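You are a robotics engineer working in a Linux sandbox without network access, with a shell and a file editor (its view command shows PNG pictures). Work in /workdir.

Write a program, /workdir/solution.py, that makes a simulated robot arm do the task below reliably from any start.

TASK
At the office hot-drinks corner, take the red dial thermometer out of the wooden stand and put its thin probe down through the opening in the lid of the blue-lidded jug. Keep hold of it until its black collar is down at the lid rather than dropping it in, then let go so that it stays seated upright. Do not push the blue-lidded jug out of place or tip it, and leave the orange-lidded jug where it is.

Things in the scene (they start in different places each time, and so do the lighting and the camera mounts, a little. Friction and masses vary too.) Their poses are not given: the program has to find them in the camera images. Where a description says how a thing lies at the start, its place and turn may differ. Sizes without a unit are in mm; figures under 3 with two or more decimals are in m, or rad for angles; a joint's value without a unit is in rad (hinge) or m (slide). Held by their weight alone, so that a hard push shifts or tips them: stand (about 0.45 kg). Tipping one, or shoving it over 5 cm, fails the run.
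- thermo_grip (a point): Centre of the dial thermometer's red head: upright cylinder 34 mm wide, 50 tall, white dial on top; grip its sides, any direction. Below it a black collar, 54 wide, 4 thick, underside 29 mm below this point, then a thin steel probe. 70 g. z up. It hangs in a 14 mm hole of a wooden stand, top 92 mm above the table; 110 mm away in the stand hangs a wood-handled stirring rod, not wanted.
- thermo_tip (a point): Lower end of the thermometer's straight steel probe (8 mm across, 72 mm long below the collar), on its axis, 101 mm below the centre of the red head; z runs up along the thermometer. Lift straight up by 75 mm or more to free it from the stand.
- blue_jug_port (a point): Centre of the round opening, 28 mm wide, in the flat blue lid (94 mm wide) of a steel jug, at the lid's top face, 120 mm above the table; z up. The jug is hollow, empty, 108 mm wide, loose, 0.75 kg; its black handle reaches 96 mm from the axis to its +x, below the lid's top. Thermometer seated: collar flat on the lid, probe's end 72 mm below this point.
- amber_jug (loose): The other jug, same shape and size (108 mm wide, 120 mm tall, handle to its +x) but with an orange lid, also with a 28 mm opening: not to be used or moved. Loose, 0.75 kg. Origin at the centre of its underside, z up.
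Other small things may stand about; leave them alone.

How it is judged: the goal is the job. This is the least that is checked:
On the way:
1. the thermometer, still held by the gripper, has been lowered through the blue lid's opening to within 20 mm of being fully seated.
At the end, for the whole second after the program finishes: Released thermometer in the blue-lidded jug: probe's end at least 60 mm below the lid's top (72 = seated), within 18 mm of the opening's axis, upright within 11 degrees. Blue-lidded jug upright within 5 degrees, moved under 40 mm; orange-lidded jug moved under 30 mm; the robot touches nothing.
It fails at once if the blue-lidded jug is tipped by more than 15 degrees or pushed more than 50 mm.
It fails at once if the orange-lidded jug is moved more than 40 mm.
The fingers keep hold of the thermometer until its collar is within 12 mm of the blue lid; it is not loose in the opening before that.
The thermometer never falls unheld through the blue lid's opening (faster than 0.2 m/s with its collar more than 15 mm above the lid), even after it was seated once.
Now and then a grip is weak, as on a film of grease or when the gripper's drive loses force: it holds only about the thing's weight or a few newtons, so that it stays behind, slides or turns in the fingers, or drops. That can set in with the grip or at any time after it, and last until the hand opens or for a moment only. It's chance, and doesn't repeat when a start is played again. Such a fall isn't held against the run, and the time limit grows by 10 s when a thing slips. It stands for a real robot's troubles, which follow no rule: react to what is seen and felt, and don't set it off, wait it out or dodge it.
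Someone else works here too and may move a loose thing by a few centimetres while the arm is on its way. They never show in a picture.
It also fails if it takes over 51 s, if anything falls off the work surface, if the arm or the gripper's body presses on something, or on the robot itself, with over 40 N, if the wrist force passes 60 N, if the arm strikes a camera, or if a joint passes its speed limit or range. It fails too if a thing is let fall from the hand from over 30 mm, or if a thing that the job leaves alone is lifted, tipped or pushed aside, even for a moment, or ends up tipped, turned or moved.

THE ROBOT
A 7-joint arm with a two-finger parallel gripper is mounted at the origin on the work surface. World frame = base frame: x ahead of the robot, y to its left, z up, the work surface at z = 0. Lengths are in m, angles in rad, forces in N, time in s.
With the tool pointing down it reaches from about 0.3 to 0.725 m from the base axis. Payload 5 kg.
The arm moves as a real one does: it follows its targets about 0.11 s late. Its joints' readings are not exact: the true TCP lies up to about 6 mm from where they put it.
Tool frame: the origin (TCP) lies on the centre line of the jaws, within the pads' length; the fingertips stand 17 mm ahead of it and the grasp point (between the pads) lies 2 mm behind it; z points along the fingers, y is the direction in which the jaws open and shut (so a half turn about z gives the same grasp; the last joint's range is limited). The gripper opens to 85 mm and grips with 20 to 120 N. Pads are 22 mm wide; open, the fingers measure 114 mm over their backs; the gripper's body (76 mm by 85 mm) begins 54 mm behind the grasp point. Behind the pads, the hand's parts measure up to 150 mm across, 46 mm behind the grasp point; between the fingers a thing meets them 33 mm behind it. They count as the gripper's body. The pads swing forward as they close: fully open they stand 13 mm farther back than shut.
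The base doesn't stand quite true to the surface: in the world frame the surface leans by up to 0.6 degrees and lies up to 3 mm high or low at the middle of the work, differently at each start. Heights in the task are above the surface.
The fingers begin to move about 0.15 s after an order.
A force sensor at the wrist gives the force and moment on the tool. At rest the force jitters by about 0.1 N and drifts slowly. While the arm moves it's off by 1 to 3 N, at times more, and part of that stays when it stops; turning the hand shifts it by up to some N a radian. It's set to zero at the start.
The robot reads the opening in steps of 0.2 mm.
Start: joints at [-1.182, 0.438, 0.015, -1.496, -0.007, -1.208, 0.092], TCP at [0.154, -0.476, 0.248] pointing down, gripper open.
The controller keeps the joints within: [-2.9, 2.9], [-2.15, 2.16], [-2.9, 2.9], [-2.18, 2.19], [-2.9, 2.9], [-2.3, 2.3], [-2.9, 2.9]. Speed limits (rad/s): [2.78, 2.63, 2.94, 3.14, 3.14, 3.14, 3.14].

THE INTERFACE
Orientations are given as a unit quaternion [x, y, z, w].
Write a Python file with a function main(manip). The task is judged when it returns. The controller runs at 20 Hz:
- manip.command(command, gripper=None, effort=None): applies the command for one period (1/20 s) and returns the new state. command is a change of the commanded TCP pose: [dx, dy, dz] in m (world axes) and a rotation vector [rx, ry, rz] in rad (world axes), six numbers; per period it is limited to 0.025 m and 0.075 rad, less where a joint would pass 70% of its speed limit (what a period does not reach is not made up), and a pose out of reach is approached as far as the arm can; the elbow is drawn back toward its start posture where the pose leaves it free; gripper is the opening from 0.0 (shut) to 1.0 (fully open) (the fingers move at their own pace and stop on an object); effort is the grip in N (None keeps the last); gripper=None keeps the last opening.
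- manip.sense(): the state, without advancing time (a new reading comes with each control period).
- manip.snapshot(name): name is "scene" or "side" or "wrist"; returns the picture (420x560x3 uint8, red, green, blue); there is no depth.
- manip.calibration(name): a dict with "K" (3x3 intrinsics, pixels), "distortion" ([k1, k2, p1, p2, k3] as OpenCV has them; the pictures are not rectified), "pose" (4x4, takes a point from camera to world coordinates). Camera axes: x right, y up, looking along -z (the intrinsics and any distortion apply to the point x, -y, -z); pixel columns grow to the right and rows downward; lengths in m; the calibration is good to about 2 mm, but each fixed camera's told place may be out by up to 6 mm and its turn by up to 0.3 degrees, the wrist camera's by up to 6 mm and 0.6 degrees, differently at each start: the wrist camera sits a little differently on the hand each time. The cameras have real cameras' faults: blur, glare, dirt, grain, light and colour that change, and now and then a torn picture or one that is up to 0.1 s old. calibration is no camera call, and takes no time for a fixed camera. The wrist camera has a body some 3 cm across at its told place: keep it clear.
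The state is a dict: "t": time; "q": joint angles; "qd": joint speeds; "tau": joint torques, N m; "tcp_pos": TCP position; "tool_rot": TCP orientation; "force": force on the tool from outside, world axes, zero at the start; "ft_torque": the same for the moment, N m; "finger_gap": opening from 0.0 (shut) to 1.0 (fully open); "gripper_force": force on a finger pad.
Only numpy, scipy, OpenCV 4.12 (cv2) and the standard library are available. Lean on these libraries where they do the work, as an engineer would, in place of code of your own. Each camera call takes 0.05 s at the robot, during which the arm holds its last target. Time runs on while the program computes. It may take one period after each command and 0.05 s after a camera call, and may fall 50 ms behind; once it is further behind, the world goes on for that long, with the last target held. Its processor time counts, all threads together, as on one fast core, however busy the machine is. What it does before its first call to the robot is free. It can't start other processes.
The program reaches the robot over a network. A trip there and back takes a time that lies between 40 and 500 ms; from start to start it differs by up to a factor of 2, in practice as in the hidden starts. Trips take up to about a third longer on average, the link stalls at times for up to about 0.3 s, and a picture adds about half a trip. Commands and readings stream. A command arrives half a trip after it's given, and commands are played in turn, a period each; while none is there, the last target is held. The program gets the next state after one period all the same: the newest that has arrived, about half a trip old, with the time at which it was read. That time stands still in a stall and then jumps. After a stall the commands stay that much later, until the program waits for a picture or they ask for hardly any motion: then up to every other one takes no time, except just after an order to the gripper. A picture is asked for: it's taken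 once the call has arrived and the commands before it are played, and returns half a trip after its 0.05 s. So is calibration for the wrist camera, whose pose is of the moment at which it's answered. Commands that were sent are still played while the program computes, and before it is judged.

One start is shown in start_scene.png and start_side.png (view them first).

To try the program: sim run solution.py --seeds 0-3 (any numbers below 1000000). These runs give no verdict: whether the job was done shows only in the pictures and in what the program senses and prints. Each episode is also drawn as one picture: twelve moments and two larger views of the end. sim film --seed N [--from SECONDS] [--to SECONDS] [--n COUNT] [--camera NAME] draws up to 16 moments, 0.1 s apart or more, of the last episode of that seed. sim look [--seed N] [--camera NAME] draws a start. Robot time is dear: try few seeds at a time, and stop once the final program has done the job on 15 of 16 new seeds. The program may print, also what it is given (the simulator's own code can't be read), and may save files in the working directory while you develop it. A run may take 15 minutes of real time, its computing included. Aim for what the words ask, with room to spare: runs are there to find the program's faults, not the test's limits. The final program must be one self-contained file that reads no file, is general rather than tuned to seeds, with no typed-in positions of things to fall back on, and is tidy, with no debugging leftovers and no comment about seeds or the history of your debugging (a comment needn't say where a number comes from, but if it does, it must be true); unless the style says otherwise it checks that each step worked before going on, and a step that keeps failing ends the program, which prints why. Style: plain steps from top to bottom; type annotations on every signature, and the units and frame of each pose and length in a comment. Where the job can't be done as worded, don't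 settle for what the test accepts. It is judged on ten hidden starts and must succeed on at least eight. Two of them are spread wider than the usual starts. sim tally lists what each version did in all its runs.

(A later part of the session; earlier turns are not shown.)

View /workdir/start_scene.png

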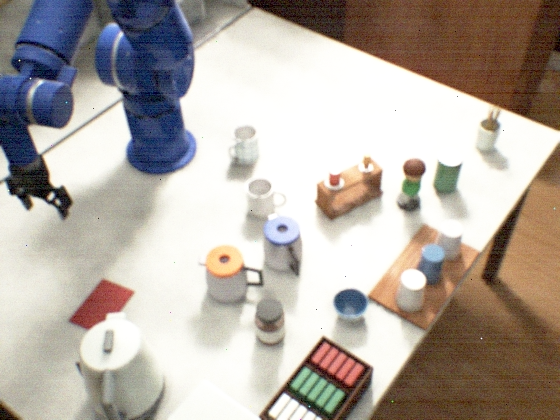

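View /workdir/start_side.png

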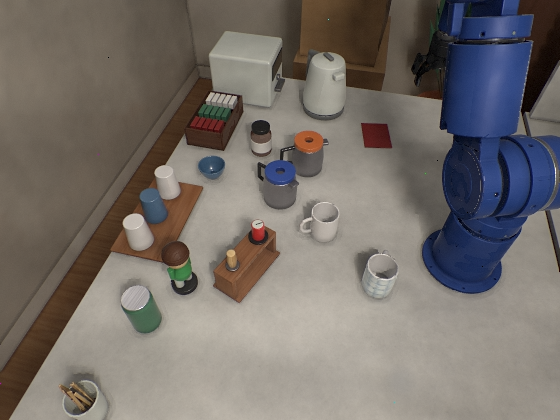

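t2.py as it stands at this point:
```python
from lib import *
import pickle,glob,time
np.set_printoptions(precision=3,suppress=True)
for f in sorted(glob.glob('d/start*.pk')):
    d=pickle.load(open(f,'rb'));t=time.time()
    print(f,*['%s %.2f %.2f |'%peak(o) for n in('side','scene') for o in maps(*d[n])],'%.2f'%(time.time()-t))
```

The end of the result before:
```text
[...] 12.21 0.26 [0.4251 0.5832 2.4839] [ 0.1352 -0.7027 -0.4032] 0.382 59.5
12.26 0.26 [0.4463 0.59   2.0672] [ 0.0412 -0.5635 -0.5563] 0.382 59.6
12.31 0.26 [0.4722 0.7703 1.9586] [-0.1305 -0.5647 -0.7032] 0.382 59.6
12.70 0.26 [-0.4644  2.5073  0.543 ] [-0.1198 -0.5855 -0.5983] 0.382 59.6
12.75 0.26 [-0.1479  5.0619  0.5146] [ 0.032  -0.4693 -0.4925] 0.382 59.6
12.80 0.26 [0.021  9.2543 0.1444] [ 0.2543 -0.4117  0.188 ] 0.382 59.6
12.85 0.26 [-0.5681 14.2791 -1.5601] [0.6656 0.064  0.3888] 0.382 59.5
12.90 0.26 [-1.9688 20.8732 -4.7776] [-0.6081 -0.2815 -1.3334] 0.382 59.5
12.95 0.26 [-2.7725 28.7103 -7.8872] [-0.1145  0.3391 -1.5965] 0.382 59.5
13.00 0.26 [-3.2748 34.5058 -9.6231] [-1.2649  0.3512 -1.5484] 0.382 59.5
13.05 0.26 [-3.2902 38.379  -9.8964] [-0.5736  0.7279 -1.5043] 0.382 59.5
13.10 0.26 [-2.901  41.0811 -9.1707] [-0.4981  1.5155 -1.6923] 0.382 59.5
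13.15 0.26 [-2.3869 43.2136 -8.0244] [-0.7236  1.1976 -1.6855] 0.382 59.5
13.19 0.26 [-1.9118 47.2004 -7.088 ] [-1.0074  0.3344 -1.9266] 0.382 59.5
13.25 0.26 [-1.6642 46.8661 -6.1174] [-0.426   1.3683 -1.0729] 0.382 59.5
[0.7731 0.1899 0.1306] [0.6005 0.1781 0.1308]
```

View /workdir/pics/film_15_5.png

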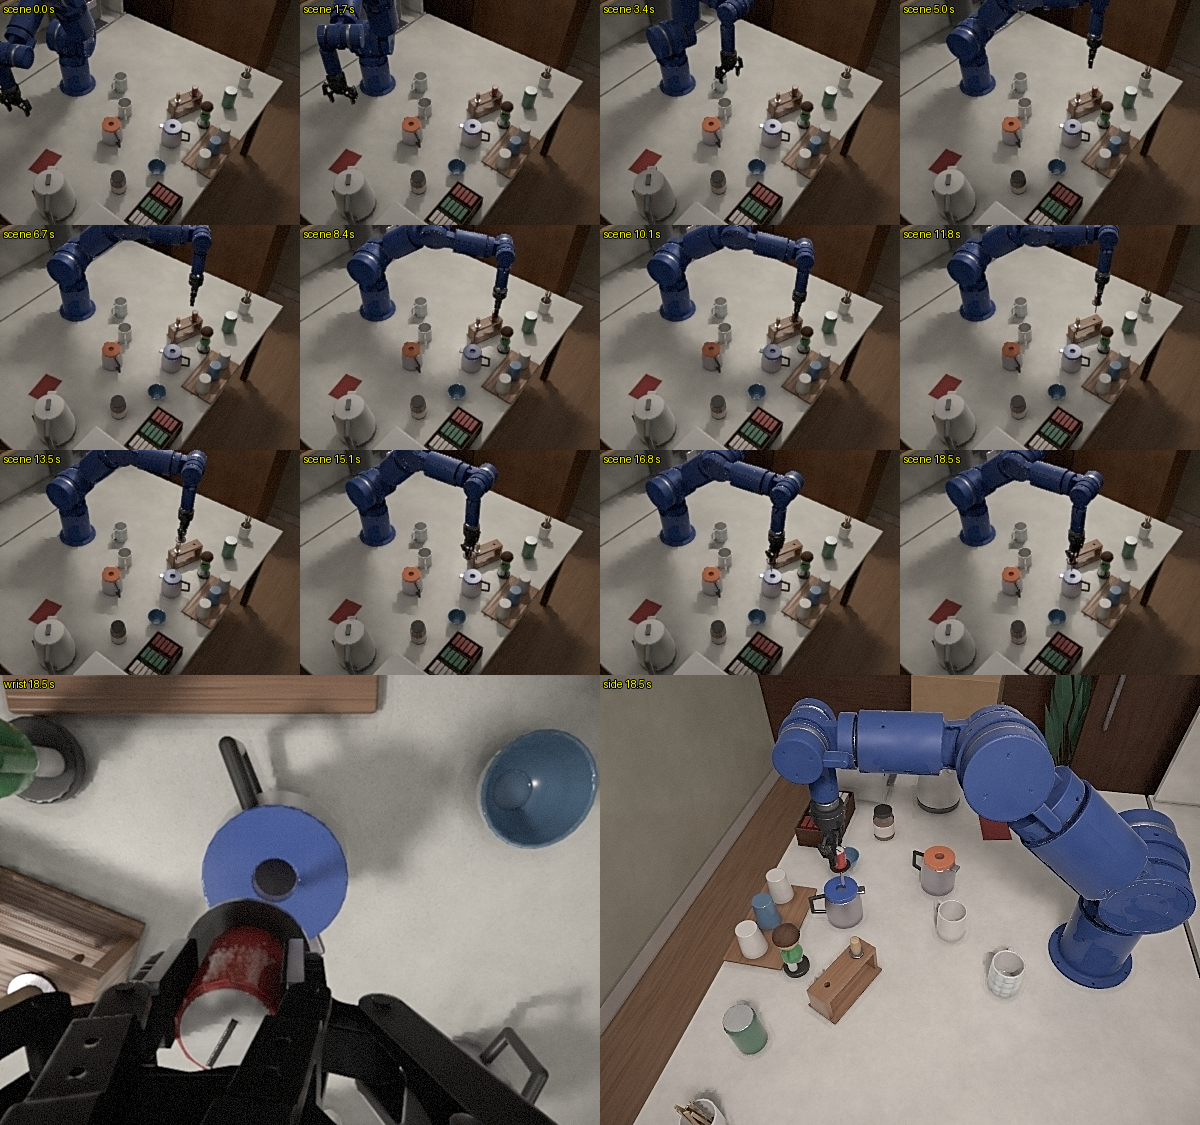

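```bash
cd /workdir; cat > t4.py <<'E'
import pickle,cv2,numpy as np
o=[]
for f in ('d/run00.pk','d/run01.pk'):
    log,pics=pickle.load(open(f,'rb'))
    for k in (2,5,7):
        im=pics[k][1];cr=im[190:400,130:320] if k!=2 else im[140:350,130:320]
        g=cv2.GaussianBlur(cr.astype('f4'),(0,0),.8)+10
        ch=np.clip(np.log(g[...,0]/g[...,1])*200+40,0,255).astype('u1')
        o.append(cv2.resize(np.vstack([cr[...,::-1],cv2.cvtColor(ch,8)]),None,fx=1.7,fy=1.7))
cv2.imwrite('m.png',np.hstack(o))
E
python3 t4.py
```

View /workdir/m.png

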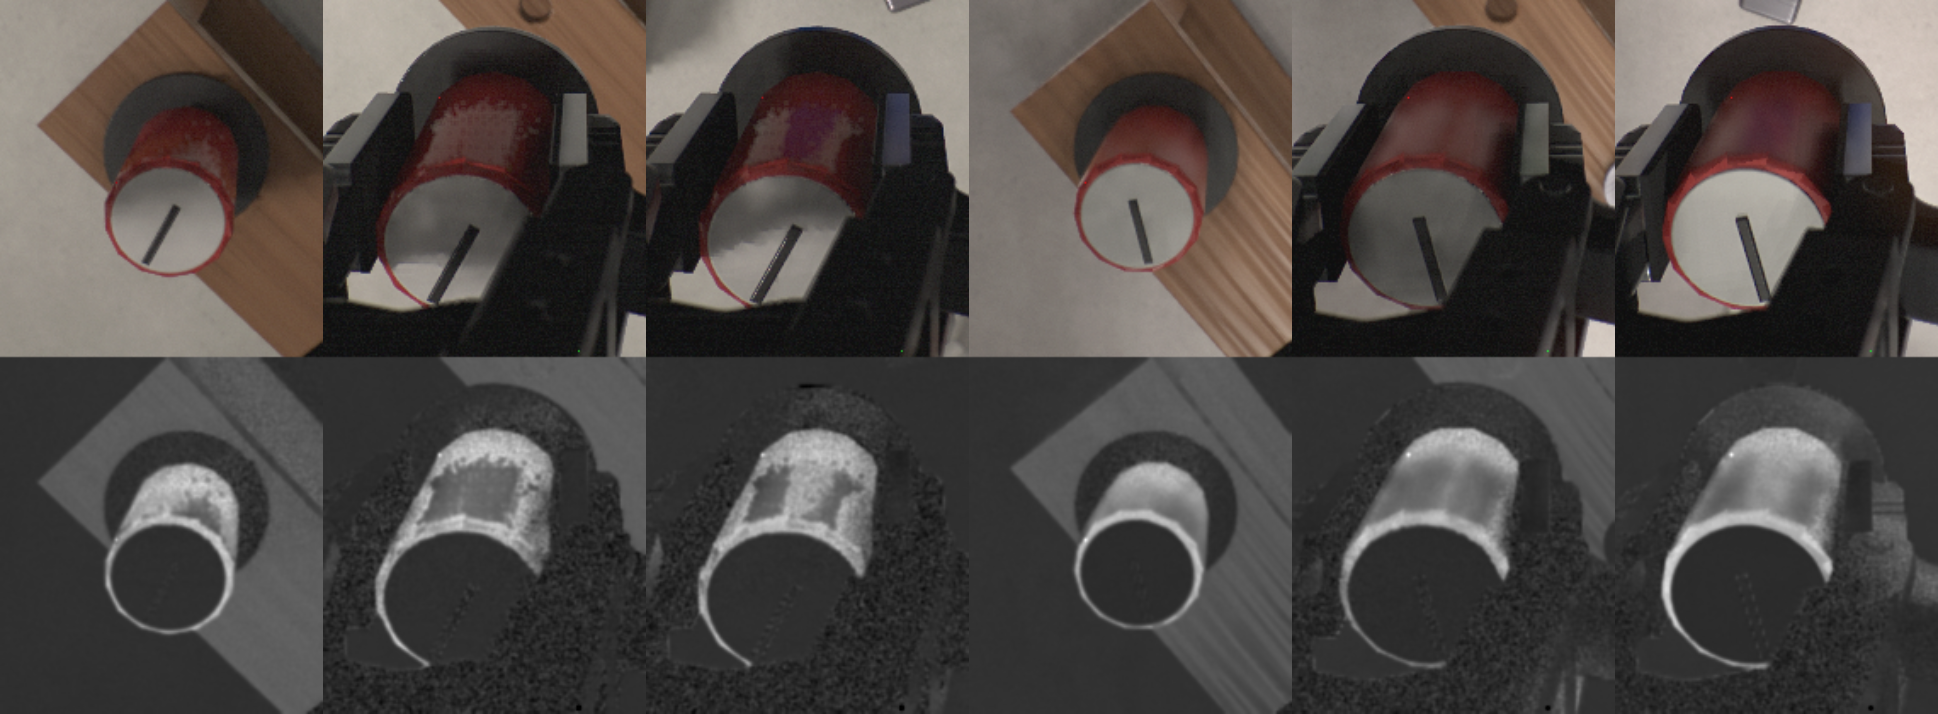

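```bash
cd /workdir; cat > vis.py <<'E'
"""Move the dial thermometer from its stand into the blue-lidded jug.

Lengths are in m, angles in rad, forces in N and times in s. Poses are in the world
frame (x ahead of the robot, y to its left, z up) unless a comment names another.
"""
from dataclasses import dataclass
from typing import Any, NamedTuple, Optional

import cv2
import numpy as np
from scipy.optimize import least_squares
from scipy.spatial.transform import Rotation

cv2.setNumThreads(1)

UP = np.array([0.0, 0.0, 1.0])  # unit vector, world frame

# The thermometer: radii, and heights along its axis from the centre of its head (m).
HEAD_RADIUS, HEAD_FOOT = 0.017, -0.025
DIAL_RADIUS, DIAL_HEIGHT = 0.015, 0.026
COLLAR_RADIUS, COLLAR_UNDERSIDE = 0.027, -0.029
TIP_HEIGHT = -0.101

# The stand and the jug: radii, and heights above the table (m).
STAND_TOP = 0.092
LID_TOP, LID_RADIUS, PORT_RADIUS = 0.120, 0.047, 0.014


class Pose(NamedTuple):
    """Where a round thing is."""
    centre: np.ndarray  # m, world frame
    axis: np.ndarray  # unit vector, world frame

    def at(self, height: float) -> np.ndarray:
        """The point (m, world frame) that lies `height` (m) up the axis."""
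        return self.centre + height * self.axis


class Rim(NamedTuple):
    """A circular edge of a round thing."""
    radius: float  # m
    height: float  # m, along the thing's axis from its centre
    channel: str  # the image of a View in which the edge shows
    rise: int  # +1 if that image rises outward across the edge, -1 if it falls, 0 if either
    span: float  # rad, the visible arc on each side of the point nearest the camera


THERMOMETER_RIMS = (Rim(DIAL_RADIUS, DIAL_HEIGHT, "red", +1, np.pi),
                    Rim(HEAD_RADIUS, HEAD_FOOT, "red", -1, 1.1),
                    Rim(COLLAR_RADIUS, COLLAR_UNDERSIDE, "light", 0, 1.1))
LID_RIMS = (Rim(LID_RADIUS, 0.0, "blue", -1, np.pi),
            Rim(PORT_RADIUS, 0.0, "blue", +1, np.pi))


# ---------------------------------------------------------------- seeing

class View:
    """One picture, split into colour channels, with the camera that took it."""

    def __init__(self, picture: np.ndarray, calibration: dict) -> None:
        self.matrix = calibration["K"]  # pixels
        self.distortion = calibration["distortion"]
        self.place = calibration["pose"][:3, 3]  # m, world frame
        self.axes = calibration["pose"][:3, :3] * [1, -1, -1]  # OpenCV's camera axes, world frame
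        smooth = cv2.GaussianBlur(picture.astype(np.float32), (0, 0), 0.8)
        pixels = smooth[::8, ::8].reshape(-1, 3)
        brightness = pixels.sum(axis=1)
        table = np.median(pixels[brightness >= np.median(brightness)], axis=0)
        r, g, b = (cv2.log(c / max(float(white), 1.0) + 0.06)
                   for c, white in zip(cv2.split(smooth), table))
        self.channels = {"red": r - g, "blue": b - r, "light": g,
                         "pure red": r - g - 1.2 * np.maximum(g - b, 0),
                         "pure blue": b - np.maximum(g, r) - 0.5 * np.maximum(g - r, 0)}

    def project(self, points: np.ndarray) -> np.ndarray:
        """Pixels of points (m, world frame) in an array of any shape."""
        local = (points - self.place) @ self.axes
        flat = local[..., :2] / np.maximum(local[..., 2:], 1e-3)
        r2 = np.minimum((flat ** 2).sum(axis=-1, keepdims=True), 1.5)
        k1, k2, _, _, k3 = self.distortion
        flat = flat * (1 + r2 * (k1 + r2 * (k2 + r2 * k3)))
        return flat * np.diag(self.matrix)[:2] + self.matrix[:2, 2]

    def read(self, channel: str, pixels: np.ndarray) -> np.ndarray:
        """A channel's values at a table (rows, columns, 2) of pixels; 0 outside the picture."""
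        return cv2.remap(self.channels[channel], pixels.astype(np.float32), None, cv2.INTER_LINEAR)


def unit(vectors: np.ndarray) -> np.ndarray:
    """Vectors scaled to length 1."""
    return vectors / np.maximum(np.linalg.norm(vectors, axis=-1, keepdims=True), 1e-9)


def spokes(view: View, centre: np.ndarray, axis: np.ndarray, angles: np.ndarray) -> np.ndarray:
    """Unit vectors (world frame) square to `axis`, at `angles` (rad) from the camera's side."""
    side = unit(np.cross(axis, view.place - centre))[..., None, :]
    front = np.cross(side, axis[..., None, :])
    return np.cos(angles)[:, None] * front + np.sin(angles)[:, None] * side


def fit_rims(view: View, guess: Pose, rims: tuple[Rim, ...],
             tilt_spread: float) -> tuple[Pose, list[float]]:
    """Fit a round thing's pose to the edges near its rims.

    `tilt_spread` (rad) is how far its axis may be expected to differ from the guess.
    Also returns the share of each rim on which an edge was found where the fit puts it.
    """
    count = 48
    angles = [np.linspace(-rim.span, rim.span, count, endpoint=False) for rim in rims]
    arms = [rim.radius * spokes(view, *guess, a) for rim, a in zip(rims, angles)]
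    shape = np.array([arm + rim.height * guess.axis for rim, arm in zip(rims, arms)])

    def pixels(change: np.ndarray, points: np.ndarray) -> np.ndarray:
        """`change` is a shift (m) and a rotation vector (rad) from the guess, world frame."""
        return view.project(guess.centre + change[:3] + points @ cv2.Rodrigues(change[3:])[0].T)

    def misfit(change: np.ndarray) -> np.ndarray:
        """Distances (pixels) from the rims to the edges, and the weighed turn from the guess."""
        across = ((pixels(change, shape) - edges) * normals).sum(axis=-1)
        return np.concatenate([across[strong], change[3:] / tilt_spread])

    change = np.zeros(6)
    for reach in (7, 4, 2.5):  # pixels
        rings = pixels(change, shape)
        tangents = unit(np.gradient(rings, axis=1))
        normals = tangents[..., ::-1] * [1, -1]
        outward = pixels(change, shape + 0.01 * np.array(arms)) - rings
        normals *= np.sign((normals * outward).sum(axis=-1, keepdims=True))
        steps = np.arange(-reach - 1, reach + 1.1, 0.25)
        edges, strong = np.empty_like(rings), np.empty(rings.shape[:2], bool)
        for i, rim in enumerate(rims):
            profile = view.read(rim.channel, rings[i, :, None] + steps[:, None] * normals[i, :, None])
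            slope = profile[:, 8:] - profile[:, :-8]
            slope = slope * rim.rise if rim.rise else np.abs(slope)
            edges[i] = rings[i] + steps[4:-4][slope.argmax(axis=1), None] * normals[i]
            strong[i] = slope.max(axis=1) > max(0.06, 0.3 * np.percentile(slope.max(axis=1), 80))
        change = least_squares(misfit, change, loss="cauchy", f_scale=reach / 4,
                               x_scale=[1e-3] * 3 + [2e-2] * 3, max_nfev=12).x
    close = np.abs(((pixels(change, shape) - edges) * normals).sum(axis=-1)) < 1.2
    pose = Pose(guess.centre + change[:3], Rotation.from_rotvec(change[3:]).apply(guess.axis))
    return pose, list((close & strong).mean(axis=1))


def thermometer_scores(view: View, centres: np.ndarray, axes: np.ndarray) -> np.ndarray:
    """How well each pose (m and unit vectors, world frame) shows red head, dial and collar."""
    def ring(radius: float, height: float, span: float) -> np.ndarray:
        """Redness round a circle of the thermometer (m, m along its axis, rad to each side)."""
        arms = radius * spokes(view, centres, axes, np.linspace(-span, span, 7))
        return view.read("red", view.project((centres + height * axes)[:, None] + arms))

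    dial = ring(HEAD_RADIUS, DIAL_HEIGHT - 0.002, 1.6) - np.abs(ring(0.012, DIAL_HEIGHT, 1.6))
    foot = ring(HEAD_RADIUS, HEAD_FOOT + 0.004, 1.0) - np.abs(ring(0.021, HEAD_FOOT, 1.0))
    return (np.sqrt(np.clip(dial, 0, 0.8)).mean(axis=1) * np.sqrt(np.clip(foot, 0, 0.8)).mean(axis=1))


def grid(*ranges: np.ndarray) -> np.ndarray:
    """All combinations of the values, one to a row."""
    return np.stack(np.meshgrid(*ranges, indexing="ij"), axis=-1).reshape(-1, len(ranges))
E
cat > t5.py <<'E'
from vis import *
import vis,pickle,time
np.set_printoptions(precision=1,suppress=True,linewidth=150)
for f in ('d/run00.pk','d/run01.pk'):
    log,pics=pickle.load(open(f,'rb'))
    th=pics[3][3]['tcp_pos'].copy();th[2]=.121
    jg=pics[9][3]['tcp_pos'].copy();jg[2]=.12
    for k,(tag,im,c,s) in enumerate(pics[:10]):
        if k==6: continue
        t=time.time();v=View(im,c)
        g=th if k<5 else s['tcp_pos']-[0,0,.006]
        C=g+grid(np.arange(-.06,.06,.002),np.arange(-.06,.06,.002),[0]);sc=thermometer_scores(v,C,np.tile(UP,(len(C),1)));t1=time.time()
        p,q=fit_rims(v,Pose(C[sc.argmax()],UP),THERMOMETER_RIMS,.002 if k<4 else .1)
        p2,q2=fit_rims(v,Pose(C[sc.argmax()],UP),THERMOMETER_RIMS,.1)
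        print(tag,'%.2f'%sc.max(),(p.centre-g)*1e3,np.degrees(p.axis[:2]),np.array(q)*100,'|',(p2.centre-g)*1e3,np.degrees(p2.axis[:2]),'%.3f %.3f'%(t1-t,time.time()-t1))
        if k>6:
            p=Pose(jg,UP)
            for i in range(4):p,q=fit_rims(v,p,LID_RIMS,.002)
            print('   lid',(p.centre-jg)*1e3,np.array(q)*100)
E
python3 t5.py
```

```text
t30 0.39 [-1.6  1.5 -9.7] [-0.  -0.3] [100.   64.6  85.4] | [ -1.6   1.5 -10.1] [-0.1 -0.5] 0.027 0.041
t22 0.44 [-0.   0.5 -6.4] [-0.2 -0.3] [100.  100.   72.9] | [-0.1  0.5 -6.8] [-0.4 -0.4] 0.018 0.035
t18 0.45 [-1.1 -0.4 -5.4] [-0.1 -0.4] [100.  100.   87.5] | [-1.2 -0.4 -5.7] [-0.3 -0.6] 0.015 0.045
t13 0.41 [-2.6  0.7 -6.8] [-0.  -0.6] [85.4 91.7 87.5] | [-2.6  0.8 -6.9] [-0.2 -0.8] 0.015 0.043
grip 0.29 [-1.  -1.3 -7. ] [ 0.1 -1.1] [62.5 79.2 75. ] | [-1.  -1.3 -7. ] [ 0.1 -1.1] 0.015 0.035
lift 0.25 [-2.8 -2.3 -7.9] [-0.  -0.7] [60.4 91.7 89.6] | [-2.8 -2.3 -7.9] [-0.  -0.7] 0.015 0.046
j5 0.27 [-3.2 -1.1 -7.2] [-0.1 -0.5] [60.4 91.7 93.8] | [-3.2 -1.1 -7.2] [-0.1 -0.5] 0.015 0.040
   lid [ 10.4  -7.1 -11.6] [100.   97.9]
j2 0.30 [-3.5 -1.  -7.8] [-0.3 -0.5] [62.5 91.7 89.6] | [-3.5 -1.  -7.8] [-0.3 -0.5] 0.015 0.063
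   lid [ 10.   -6.6 -12.2] [ 85.4 100. ]
j0 0.29 [-3.7 -1.  -8.1] [-0.  -0.4] [60.4 91.7 93.8] | [-3.7 -1.  -8.1] [-0.  -0.4] 0.025 0.087
   lid [ 0.4 -6.5 11.8] [ 8.3 20.8]
t30 0.28 [ -2.4   3.  -13.5] [0. 0.] [100.   45.8 100. ] | [ -2.3   3.  -12.5] [0.2 0. ] 0.023 0.052
t22 0.31 [-0.9  1.2 -9.4] [0.  0.1] [100.  100.   97.9] | [-0.9  1.2 -9.2] [0.1 0.2] 0.019 0.056
t18 0.38 [-2.   1.1 -7.4] [ 0.3 -0. ] [100.  100.   89.6] | [-1.9  1.1 -7.3] [0.3 0. ] 0.020 0.059
t13 0.39 [-2.7  1.  -8.9] [ 0.3 -0. ] [100.   95.8  77.1] | [-2.7  1.  -8.8] [ 0.3 -0.1] 0.020 0.065
grip 0.31 [-1.4 -0.1 -8.8] [ 0.4 -0.2] [75.  93.8 85.4] | [-1.4 -0.1 -8.8] [ 0.4 -0.2] 0.020 0.062
lift 0.28 [-3.5 -0.8 -9.9] [ 0.5 -0.1] [75.  91.7 91.7] | [-3.5 -0.8 -9.9] [ 0.5 -0.1] 0.022 0.079
j5 0.23 [-3.1  0.3 -9.2] [0.3 0.1] [ 75.   60.4 100. ] | [-3.1  0.3 -9.2] [0.3 0.1] 0.022 0.068
   lid [  5.9   0.1 -10. ] [97.9 95.8]
j2 0.24 [-3.4  0.6 -9.5] [ 0.3 -0.2] [75.  89.6 81.2] | [-3.4  0.6 -9.5] [ 0.3 -0.2] 0.016 0.043
   lid [  5.3   0.6 -10.5] [ 81.2 100. ]
j0 0.25 [-3.5  0.6 -9.8] [ 0.5 -0.2] [75.  85.4 97.9] | [-3.5  0.6 -9.8] [ 0.5 -0.2] 0.015 0.043
   lid [ 6.   0.6 -8.3] [70.8 72.9]
```

```bash
cd /workdir; cat > ctl.py <<'E'


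def ring_mean(view: View, channel: str, xs: np.ndarray, ys: np.ndarray,
              height: float, inner: float, outer: float) -> np.ndarray:
    """A channel's mean over a level ring round each point of a map (all in m, world frame)."""
    cell = xs[1] - xs[0]
    plan = view.read(channel, view.project(grid(xs, ys, [height]).reshape(len(xs), len(ys), 3)))
    size = int(outer / cell) + 1
    radii = cell * np.hypot(*np.mgrid[-size:size + 1, -size:size + 1])
    kernel = ((radii >= inner) & (radii <= outer)).astype(np.float32)
    return cv2.filter2D(plan, -1, kernel / kernel.sum())


def lid_map(view: View, xs: np.ndarray, ys: np.ndarray) -> np.ndarray:
    """How much each point of a map (m, world frame) looks like the blue lid's opening."""
    lid, port, around = (ring_mean(view, "pure blue", xs, ys, LID_TOP, *radii)
                         for radii in ((0.020, 0.042), (0.0, 0.010), (0.056, 0.066)))
    return np.maximum(lid - 0.5 * port - around, 0)


def head_map(view: View, xs: np.ndarray, ys: np.ndarray, seat: float) -> np.ndarray:
    """How much each point of a map looks like the head, its collar at height `seat` (m, world)."""
    side, dial = seat + 0.020, seat + 0.054  # m, world frame
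    red = (ring_mean(view, "pure red", xs, ys, side, 0.0, 0.013)
           - 3 * ring_mean(view, "pure red", xs, ys, side + 0.008, 0.04, 0.06))
    white = (ring_mean(view, "light", xs, ys, dial, 0.0, 0.012)
             - ring_mean(view, "light", xs, ys, side, 0.0, 0.013))
    return np.maximum(red, 0) * np.clip(white, 0, 0.8)


def best_point(scores: np.ndarray, xs: np.ndarray, ys: np.ndarray, height: float) -> np.ndarray:
    """The point (m, world frame) of a map with the highest score."""
    i, j = np.unravel_index(scores.argmax(), scores.shape)
    return np.array([xs[i], ys[j], height])


def fit_thermometer(view: View, guess: Pose, tilt_spread: float) -> Optional[Pose]:
    """The thermometer's pose near a guess (`tilt_spread` in rad), or None if it is not there."""
    pose, (dial, foot, collar) = fit_rims(view, guess, THERMOMETER_RIMS, tilt_spread)
    print("   thermo", (pose.centre * 1e3).round(1), np.degrees(pose.axis[:2]).round(1), np.round([dial, foot, collar], 2))  #DBG
    return pose if dial > 0.35 and max(foot, collar) > 0.5 and dial + foot + collar > 1.5 else None


def see_standing(view: View, near: np.ndarray, reach: float) -> Optional[Pose]:
    """The upright thermometer whose head is within `reach` (m) of `near` (m, world frame)."""
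    offsets = np.arange(-reach, reach, 0.002)
    centres = near + grid(offsets, offsets, [0.0])
    scores = thermometer_scores(view, centres, np.broadcast_to(UP, centres.shape))
    first, _ = fit_rims(view, Pose(centres[scores.argmax()], UP), THERMOMETER_RIMS, 0.01)
    pose = fit_thermometer(view, first, 0.01)
    return pose if pose and abs(pose.centre[2] - near[2]) < 0.045 else None


def see_port(view: View, near: np.ndarray, reach: float) -> Optional[np.ndarray]:
    """The blue lid's opening (m, world frame) within `reach` (m) of `near` (m, world frame)."""
    xs, ys = (c + np.arange(-reach - 0.06, reach + 0.06, 0.002) for c in near[:2])
    scores = np.pad(lid_map(view, xs, ys)[30:-30, 30:-30], 30)
    pose = Pose(best_point(scores, xs, ys, LID_TOP), UP)
    for _ in range(2):
        pose, (lid, port) = fit_rims(view, Pose(pose.centre, UP), LID_RIMS, 0.002)
    print("   port", (pose.centre * 1e3).round(1), np.round([scores.max(), lid, port], 2))  #DBG
    return pose.centre if lid > 0.4 and port > 0.3 and abs(pose.centre[2] - LID_TOP) < 0.025 else None


# ---------------------------------------------------------------- moving

class StepFailed(Exception):
    """A step did not do what it should; the message says how."""


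class Arm:
    """The robot, with the pose it was last told to take."""

    def __init__(self, manip: Any) -> None:
        self.manip = manip
        self.state = manip.sense()
        self.target = self.position  # m, world frame
        self.target_turn = self.turn  # tool frame to world frame
        self.lens = manip.calibration("wrist")
        self.mount = np.linalg.inv(self.frame) @ self.lens["pose"]  # m, camera to tool frame

    @property
    def position(self) -> np.ndarray:
        """The TCP as read (m, world frame)."""
        return np.array(self.state["tcp_pos"])

    @property
    def turn(self) -> Rotation:
        """The tool's orientation as read (tool frame to world frame)."""
        return Rotation.from_quat(self.state["tool_rot"])

    @property
    def frame(self) -> np.ndarray:
        """The tool's pose as read (m, tool frame to world frame)."""
        return np.block([[self.turn.as_matrix(), self.position[:, None]], [np.zeros(3), 1.0]])

    @property
    def gap(self) -> float:
        """The opening between the pads (m)."""
        return self.state["finger_gap"] * FULL_OPENING

    def has_head(self) -> bool:
        """Whether the fingers are as far apart as the thermometer's head keeps them."""
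        return abs(self.gap - 2 * HEAD_RADIUS) < 0.006

    def step(self, position: np.ndarray, turn: Rotation) -> None:
        """Command a nearby pose (m, world frame) for one period."""
        change = np.concatenate([position - self.target, (turn * self.target_turn.inv()).as_rotvec()])
        self.state = self.manip.command(change)
        self.target, self.target_turn = position, turn

    def settle(self) -> None:
        """Hold the pose until the arm has come to rest."""
        track = []  # m, world frame
        for _ in range(30):
            before = self.state["t"]
            self.step(self.target, self.target_turn)
            if self.state["t"] > before:
                track.append(self.position)
            arrived = np.linalg.norm(self.position - self.target) < 0.005
            if len(track) >= (5 if arrived else 15) and np.ptp(track[-3:], axis=0).max() < 0.0008:
                break

    def move(self, position: np.ndarray, turn: Optional[Rotation] = None, speed: float = FAST,
             force_limit: float = BUMP_FORCE, settle: bool = True) -> bool:
        """Go straight to a pose (m, world frame) at up to `speed` (m/s).

        Stops and returns False if the wrist force changes by `force_limit` (N) on the way.
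        """
        start, start_turn, rest_force = self.target, self.target_turn, self.state["force"]
        shift = position - start
        twist = np.zeros(3) if turn is None else (turn * start_turn.inv()).as_rotvec()
        cruise = max(np.linalg.norm(shift) / speed, np.linalg.norm(twist) / TURN_SPEED, PERIOD)
        ramp = np.hanning(max(3, int(min(speed, np.linalg.norm(shift) / cruise) / ACCELERATION / PERIOD) + 5))
        shares = np.cumsum(np.convolve(np.ones(int(np.ceil(cruise / PERIOD))), ramp[1:-1]))
        for share in shares / shares[-1]:
            before = self.state["t"]
            self.step(start + share * shift, Rotation.from_rotvec(share * twist) * start_turn)
            if speed <= SLOW:
                self.await_reading(before)
            if np.linalg.norm(self.state["force"] - rest_force) > force_limit:
                print("   bump", self.state["force"].round(1), (self.position * 1e3).round(1))  #DBG
                self.step(self.target + np.clip(self.position - self.target, -0.02, 0.02), self.target_turn)
                self.settle()
                return False
        if settle:
            self.settle()
            if np.linalg.norm(self.state["force"] - rest_force) > force_limit:
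                return False
            if np.linalg.norm(self.position - self.target) > 0.006:  # out of reach
                print("   short", ((self.position - self.target) * 1e3).round(1))  #DBG
                self.target = self.position
        return True

    def await_reading(self, after: float) -> None:
        """Hold the pose while the link stalls, until a reading later than `after` (s) is in."""
        for _ in range(10):
            if self.state["t"] > after:
                return
            self.step(self.target, self.target_turn)

    def travel(self, position: np.ndarray, turn: Optional[Rotation] = None, speed: float = FAST,
               settle: bool = True) -> None:
        """Go to a pose (m, world frame) along a way that should be free, at `speed` (m/s)."""
        if not self.move(position, turn, speed, settle=settle):
            raise StepFailed("the hand met something on its way")

    def set_fingers(self, opening: float) -> None:
        """Move the fingers to an opening (m) and wait until they get there or grip something."""
        self.state = self.manip.command(np.zeros(6), gripper=opening / FULL_OPENING, effort=GRIP_FORCE)
        gaps = [self.gap]  # m
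        for _ in range(40):
            self.step(self.target, self.target_turn)
            gaps.append(self.gap)
            stopped = abs(gaps[-1] - gaps[0]) > 0.002 and np.ptp(gaps[-5:]) < 0.0005
            if stopped or abs(self.gap - opening) < 0.003:
                return

    def look(self, camera: str = "wrist") -> View:
        """Take a picture; for the wrist camera the arm has to be at rest."""
        picture = self.manip.snapshot(camera)
        self.state = self.manip.sense()
        if camera == "wrist":
            return View(picture, {**self.lens, "pose": self.frame @ self.mount})
        return View(picture, self.manip.calibration(camera))


def facing(point: np.ndarray) -> Rotation:
    """The tool pointing down, its camera side away from the base, over a point (m, world frame)."""
    return Rotation.from_euler("xz", [np.pi, np.arctan2(point[1], point[0])])


def above(point: np.ndarray, height: float, inward: float = 0.0) -> np.ndarray:
    """The place at `height` over a point, `inward` toward the base (all in m, world frame)."""
    radius = np.linalg.norm(point[:2])
    return np.append(point[:2] * min(radius - inward, reach_at(height)) / radius, height)


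def reach_at(height: float) -> float:
    """How far from the base's axis (m) the TCP goes in comfort at a height (m, world frame)."""
    return float(np.interp(height, [0.15, 0.25, 0.35], [0.745, 0.715, 0.67]))


# ---------------------------------------------------------------- the steps

def survey(arm: Arm) -> tuple[np.ndarray, np.ndarray]:
    """Rough places (m, world frame) of the thermometer's head and the blue lid's opening."""
    xs, ys = np.arange(0.2, 0.82, 0.003), np.arange(-0.6, 0.68, 0.003)  # m, the table in reach
    for _ in range(TRIES):
        side, scene = arm.look("side"), arm.look("scene")
        heads, lids = head_map(side, xs, ys, STAND_TOP), lid_map(side, xs, ys)
        print("   survey", heads.max(), lids.max())  #DBG
        if heads.max() > 0.05 and lids.max() > 0.1:
            # The scene camera is blurred and prone to glare, so it only adds weight.
            slack = np.ones((15, 15), np.uint8)
            heads *= 0.15 + cv2.dilate(head_map(scene, xs, ys, STAND_TOP), slack)
            lids *= 0.5 + cv2.dilate(lid_map(scene, xs, ys), slack)
            return (best_point(heads, xs, ys, STAND_TOP - COLLAR_UNDERSIDE),
                    best_point(lids, xs, ys, LID_TOP))
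    raise StepFailed("the fixed cameras do not show both the thermometer and the blue lid")


def find_thermometer(arm: Arm, near: np.ndarray) -> Pose:
    """Bring the open hand over the upright thermometer near a point (m, world frame); measure it."""
    height = near[2] + 0.09  # m, world frame
    for _ in range(TRIES):
        arm.travel(above(near, height), facing(near))
        pose = see_standing(arm.look(), near, 0.07)
        if pose:
            return pose
        height += 0.025
    raise StepFailed("the wrist camera does not show the thermometer standing")


def grasp(arm: Arm, thermometer: Pose, seat: float) -> Pose:
    """Grip the head of the thermometer that stands at height `seat` (m); returns its pose."""
    for _ in range(TRIES):
        # A last look from just above the dial, in case the thermometer has been moved.
        head = thermometer.centre
        level = (head[2] + seat - COLLAR_UNDERSIDE) / 2  # m, between what is seen and what is known
        arm.travel(above(head, level + 0.055), facing(head))
        seen = see_standing(arm.look(), head, 0.05)
        if not seen:
            continue
        thermometer = seen
        if np.linalg.norm(seen.centre[:2] - head[:2]) < 0.008:
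            break
    else:
        raise StepFailed("the thermometer is not to be seen under the hand")
    arm.travel(np.append(thermometer.centre[:2], level + GRIP_ABOVE_CENTRE), speed=MEDIUM)
    seen = fit_thermometer(arm.look(), thermometer, 0.01)
    if not seen or np.linalg.norm(seen.centre[:2] - arm.position[:2]) > 0.006:
        raise StepFailed("the thermometer is not between the fingers")
    arm.set_fingers(0.0)
    print("   grip", arm.gap, arm.state["gripper_force"], arm.state["force"].round(1))  #DBG
    if not arm.has_head() or arm.state["gripper_force"] < GRIP_FORCE / 2:
        raise StepFailed("the fingers have no firm grip on the head")
    return fit_thermometer(arm.look(), seen, 0.05) or seen


def to_tool(arm: Arm, pose: Pose) -> Pose:
    """A pose in the world frame, given in the tool frame (m)."""
    return Pose(*arm.turn.inv().apply([pose.centre - arm.position, pose.axis]))


def to_world(arm: Arm, pose: Pose) -> Pose:
    """A pose in the tool frame, given in the world frame (m)."""
    return Pose(arm.position + arm.turn.apply(pose.centre), arm.turn.apply(pose.axis))


def check_hold(arm: Arm, view: View, hold: Pose) -> Pose:
    """The thermometer's pose in the hand now (m, tool frame), `hold` being the last one known."""
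    for _ in range(TRIES):
        if not arm.has_head():
            raise StepFailed("the thermometer has slipped out of the fingers")
        pose = fit_thermometer(view, to_world(arm, hold), 0.1)
        if not pose:
            # Between the pads it can only slide in the tool's x and z, and turn about its y.
            x, z, tilt = grid(np.arange(-0.02, 0.021, 0.002), np.arange(-0.012, 0.045, 0.0025),
                              np.arange(-0.9, 0.91, 0.075)).T
            poses = to_world(arm, Pose(np.c_[x, np.full_like(x, hold.centre[1]), z],
                                       np.c_[np.sin(tilt), np.zeros_like(x), -np.cos(tilt)]))
            best = thermometer_scores(view, *poses).argmax()
            pose = fit_thermometer(view, Pose(poses.centre[best], poses.axis[best]), 0.1)
        if pose:
            print("   hold", (to_tool(arm, pose).centre * 1e3).round(1), np.degrees(to_tool(arm, pose).axis[:2]).round(1), arm.gap, arm.state["gripper_force"])  #DBG
            return to_tool(arm, pose)
        view = arm.look()
    raise StepFailed("the wrist camera does not show the thermometer in the fingers")


def slip(before: Pose, after: Pose) -> float:
    """How far (m) the probe's end has moved between two holds (m, tool frame)."""
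    return float(np.linalg.norm(after.at(TIP_HEIGHT) - before.at(TIP_HEIGHT)))


def upright_at(hold: Pose, tip: np.ndarray, turn: Rotation) -> tuple[np.ndarray, Rotation]:
    """The tool pose near `turn` that holds the probe upright, its end at `tip` (m, world frame)."""
    turn = Rotation.align_vectors(UP, turn.apply(hold.axis))[0] * turn
    return tip - turn.apply(hold.at(TIP_HEIGHT)), turn


def lift(arm: Arm, thermometer: Pose) -> Pose:
    """Draw the gripped thermometer out of its hole; returns its pose in the hand (m, tool frame)."""
    hold = to_tool(arm, thermometer)
    hole = thermometer.at(COLLAR_UNDERSIDE)  # m, world frame
    arm.step(arm.target + 0.001 * UP, arm.target_turn)
    arm.travel(arm.target + (PROBE_LENGTH + 0.012) * UP, speed=MEDIUM)
    now = check_hold(arm, arm.look(), hold)
    if slip(hold, now) > SLIP_LIMIT or arm.state["gripper_force"] < GRIP_FORCE / 2:
        print("The grip is weak: setting the thermometer back to grip it anew.")
        lower_into(arm, now, hole)
        raise StepFailed("the thermometer slipped on being lifted")
    return now


def find_port(arm: Arm, hold: Pose, near: np.ndarray) -> tuple[Pose, np.ndarray]:
    """Carry the probe's end to just over the blue lid's opening, which is near a point (m, world).

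    Returns the hold (m, tool frame) and the opening (m, world frame) as last seen.
    """
    tip = to_world(arm, hold).at(TIP_HEIGHT)
    arm.travel(*upright_at(hold, above(tip, CARRY_HEIGHT, overreach(tip)), facing(tip)), speed=MEDIUM * 2, settle=False)
    tip = above(near, CARRY_HEIGHT, max(0.03, overreach(near)))
    for _ in range(2 * TRIES):
        arm.travel(*upright_at(hold, tip, facing(near)), speed=CARRY)
        view = arm.look()
        hold = check_hold(arm, view, hold)
        port = see_port(view, near, 0.07)
        if port is None:
            tip = above(near, CARRY_HEIGHT + 0.02, 0.06)
            continue
        near, tip = port, port + 0.018 * UP
        miss = np.linalg.norm(to_world(arm, hold).at(TIP_HEIGHT) - tip)
        print("   miss", ((to_world(arm, hold).at(TIP_HEIGHT) - tip) * 1e3).round(1))  #DBG
        if miss < 0.005:
            return hold, port
    raise StepFailed("the probe could not be lined up with the blue lid's opening")


def overreach(tip: np.ndarray) -> float:
    """How far (m) a point (m, world frame) lies beyond where the probe's end can be carried."""
    return max(0.0, float(np.linalg.norm(tip[:2])) - reach_at(CARRY_HEIGHT - TIP_HEIGHT))


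def lower_into(arm: Arm, hold: Pose, hole: np.ndarray) -> bool:
    """Lower the probe into a hole (m, world frame) until the collar is down; False if blocked."""
    def depth(tip_depth: float) -> tuple[np.ndarray, Rotation]:
        """The tool pose (m, world frame) with the probe's end `tip_depth` (m) down the hole."""
        return upright_at(hold, hole - tip_depth * UP, arm.target_turn)

    if to_world(arm, hold).at(TIP_HEIGHT)[2] > hole[2]:
        arm.move(*depth(-0.008), SLOW, TOUCH_FORCE, settle=False)
        if not arm.move(*depth(0.010), SLOW, TOUCH_FORCE, settle=False):
            return False
    arm.move(*depth(PROBE_LENGTH - 0.020), MEDIUM, TOUCH_FORCE, settle=False) and arm.move(*depth(PROBE_LENGTH - 0.005), SLOW, TOUCH_FORCE)
    for _ in range(TRIES):
        hold = check_hold(arm, arm.look(), hold)
        gap = to_world(arm, hold).at(COLLAR_UNDERSIDE)[2] - hole[2]  # m
        print("   gap", round(gap * 1e3, 1), arm.state["force"].round(1))  #DBG
        if gap > 0.015:
            return False
        touched = gap > -0.003 and not arm.move(arm.target - (gap + 0.004) * UP, None, CREEP, SEAT_FORCE)
        hold = check_hold(arm, arm.look(), hold)
        gap = to_world(arm, hold).at(COLLAR_UNDERSIDE)[2] - hole[2]
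        print("   gap", round(gap * 1e3, 1), touched, arm.state["force"].round(1))  #DBG
        if gap < (0.006 if touched else 0.001):
            return True
    return False


def insert(arm: Arm, hold: Pose, near: np.ndarray) -> np.ndarray:
    """Seat the held thermometer in the jug near a point; returns the opening (both m, world frame)."""
    for _ in range(TRIES):
        hold, near = find_port(arm, hold, near)
        if lower_into(arm, hold, near):
            return near
        print("The probe met something: drawing back to line it up again.")
        hold = check_hold(arm, arm.look(), hold)
        rise = near[2] + 0.018 - to_world(arm, hold).at(TIP_HEIGHT)[2]  # m
        arm.move(arm.target + max(rise, 0.0) * UP, None, MEDIUM, 2 * BUMP_FORCE)
    raise StepFailed("the probe does not go down through the opening")


def let_go(arm: Arm) -> None:
    """Open the fingers and draw them up, clear of the thermometer's head."""
    arm.set_fingers(OPEN_GAP)
    if arm.gap < OPEN_GAP - 0.01:
        raise StepFailed("the fingers do not open")
    arm.move(arm.target + 0.065 * UP, None, 2 * MEDIUM, 2 * BUMP_FORCE)


def check_seated(arm: Arm, port: np.ndarray) -> None:
    """Check that the thermometer stands on the blue lid, whose opening is at `port` (m, world)."""
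    for _ in range(TRIES):
        pose = see_standing(arm.look(), port - COLLAR_UNDERSIDE * UP, 0.03)
        if pose:
            miss = pose.at(COLLAR_UNDERSIDE) - port  # m, world frame
            print("   seated", (miss * 1e3).round(1))  #DBG
            if np.linalg.norm(miss[:2]) < PORT_RADIUS and abs(miss[2]) < 0.008 and pose.axis[2] > np.cos(0.1):
                return
    raise StepFailed("the thermometer does not stand seated on the blue lid")


def main(manip: Any) -> None:
    """Do the job, starting over from wherever the thermometer stands when a step fails."""
    arm = Arm(manip)
    try:
        head, port = survey(arm)
        print("   survey", head, port)  #DBG
        arm.travel(above(head, TRAVEL_HEIGHT), facing(head), settle=False)
    except StepFailed as failure:
        print(f"Giving up: {failure}.")
        return
    for _ in range(ATTEMPTS):
        try:
            thermometer = find_thermometer(arm, head)
            head = thermometer.centre
            thermometer = grasp(arm, thermometer, STAND_TOP)
            hold = lift(arm, thermometer)
            port = insert(arm, hold, port)
            let_go(arm)
            check_seated(arm, port)
            print("The thermometer is seated in the blue-lidded jug.")
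            return
        except StepFailed as failure:
            print(f"Starting over: {failure}.")
            let_go(arm)
    print("Giving up: the attempts are used up.")
E
python3 - <<'E'
v=open('vis.py').read();c=open('ctl.py').read()
v=v.replace('''LID_TOP, LID_RADIUS, PORT_RADIUS = 0.120, 0.047, 0.014
''','''LID_TOP, LID_RADIUS, PORT_RADIUS = 0.120, 0.047, 0.014

PERIOD = 0.05  # s
FULL_OPENING, OPEN_GAP = 0.085, 0.080  # m between the pads
GRIP_ABOVE_CENTRE = 0.005  # m from the centre of the head up to the TCP
TRAVEL_HEIGHT = 0.28  # m, world frame: the TCP, with the hand empty
CARRY_HEIGHT = 0.165  # m, world frame: the probe's end, clear of the jugs and the rod
FAST, CARRY, MEDIUM, SLOW, CREEP = 0.40, 0.25, 0.07, 0.025, 0.006  # m/s
ACCELERATION, TURN_SPEED = 0.6, 1.0  # m/s^2, rad/s
GRIP_FORCE, BUMP_FORCE, TOUCH_FORCE, SEAT_FORCE = 60.0, 15.0, 5.0, 2.5  # N
SLIP_LIMIT = 0.005  # m that the probe's end may move in the hand
TRIES, ATTEMPTS = 3, 4  # of one step, and of the whole job
''').replace("TIP_HEIGHT = -0.101\n","TIP_HEIGHT, PROBE_LENGTH = -0.101, 0.072\n")
v=v.replace('''"pure red": r - g - 1.2 * np.maximum(g - b, 0),''','''"pure red": np.maximum(r - g - 1.2 * np.maximum(g - b, 0), 0),''')
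v=v.replace('''"pure blue": b - np.maximum(g, r) - 0.5 * np.maximum(g - r, 0)}''','''"pure blue": np.maximum(b - np.maximum(g, r) - 0.5 * np.maximum(g - r, 0), 0)}''')
c=c.replace("return Pose(*arm.turn.inv().apply([pose.centre - arm.position, pose.axis]))","return Pose(arm.turn.inv().apply(pose.centre - arm.position), arm.turn.inv().apply(pose.axis))")
open('work.py','w').write(v+c)
E
cat > wrap.txt <<'E'

_main=main
def main(manip):
    import pickle,glob
    log=[];pics=[]
    class W:
        def __getattr__(s,n): return getattr(manip,n)
        def command(s,c,**k):
            r=manip.command(c,**k);log.append((np.array(c),k,r));return r
        def snapshot(s,n):
            im=manip.snapshot(n);st=manip.sense();pics.append(('%.1f'%st['t'],im,manip.calibration(n) if n!='wrist' else None,st));return im
        def calibration(s,n):
            c=manip.calibration(n)
            if n=='wrist': log.append((None,c,manip.sense()))
            return c
    try: _main(W())
    finally:
        n='d/run%03d.pk'%len(glob.glob('d/run*.pk'));print(n);pickle.dump((log,pics),open(n,'wb'))
E
cat > t2.py <<'E'
from work import *
import pickle,glob,time
np.set_printoptions(precision=3,suppress=True)
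xs, ys = np.arange(0.2, 0.82, 0.003), np.arange(-0.6, 0.68, 0.003)
def peak(s):
    i,j=np.unravel_index(s.argmax(),s.shape);v=s[i,j];s=s.copy();cv2.circle(s,(int(j),int(i)),20,0,-1)
    return '%s %.2f %.2f |'%(np.array([xs[i],ys[j]]),v,s.max())
for f in sorted(glob.glob('d/start*.pk')):
    d=pickle.load(open(f,'rb'));t=time.time()
    print(f,*[peak(o) for v in(View(*d['side']),View(*d['scene'])) for o in (head_map(v,xs,ys,.092),lid_map(v,xs,ys))],'%.2f'%(time.time()-t))
E
python3 t2.py
```

```text
d/start00.pk [0.614 0.285] 0.76 0.15 | [ 0.671 -0.009] 0.27 0.03 | [0.626 0.264] 0.26 0.04 | [ 0.68  -0.027] 0.23 0.05 | 0.17
d/start01.pk [0.494 0.342] 0.65 0.20 | [0.59  0.069] 0.30 0.07 | [0.503 0.312] 0.54 0.19 | [0.596 0.054] 0.34 0.06 | 0.19
d/start02.pk [0.515 0.165] 0.76 0.29 | [ 0.401 -0.3  ] 0.28 0.04 | [0.497 0.171] 0.09 0.07 | [ 0.398 -0.318] 0.40 0.05 | 0.17
d/start03.pk [0.458 0.222] 0.79 0.21 | [0.635 0.096] 0.34 0.05 | [0.452 0.222] 0.21 0.21 | [ 0.749 -0.216] 0.08 0.07 | 0.15
d/start04.pk [0.65 0.24] 0.53 0.30 | [ 0.641 -0.036] 0.34 0.05 | [0.653 0.225] 0.75 0.42 | [ 0.635 -0.042] 0.24 0.02 | 0.15
d/start05.pk [0.635 0.288] 0.73 0.16 | [0.686 0.   ] 0.29 0.05 | [0.644 0.261] 0.63 0.31 | [ 0.698 -0.036] 0.07 0.05 | 0.17
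d/start06.pk [0.596 0.099] 0.69 0.26 | [ 0.512 -0.084] 0.46 0.07 | [0.602 0.081] 0.53 0.07 | [ 0.512 -0.087] 0.23 0.02 | 0.19
d/start07.pk [0.533 0.447] 0.33 0.12 | [0.68  0.111] 0.43 0.05 | [0.539 0.438] 0.73 0.13 | [0.677 0.108] 0.31 0.08 | 0.19
d/start08.pk [0.527 0.483] 0.38 0.10 | [ 0.572 -0.006] 0.31 0.06 | [0.554 0.447] 0.63 0.08 | [ 0.59  -0.018] 0.31 0.12 | 0.19
d/start09.pk [0.632 0.105] 0.69 0.07 | [ 0.68  -0.033] 0.28 0.03 | [0.635 0.087] 0.39 0.16 | [ 0.689 -0.06 ] 0.08 0.05 | 0.18
d/start10.pk [0.497 0.114] 0.50 0.07 | [ 0.623 -0.057] 0.25 0.06 | [0.512 0.102] 0.32 0.14 | [ 0.638 -0.069] 0.17 0.04 | 0.19
d/start11.pk [0.395 0.243] 0.37 0.26 | [ 0.473 -0.195] 0.33 0.05 | [0.392 0.216] 0.52 0.26 | [ 0.467 -0.21 ] 0.32 0.08 | 0.20
```

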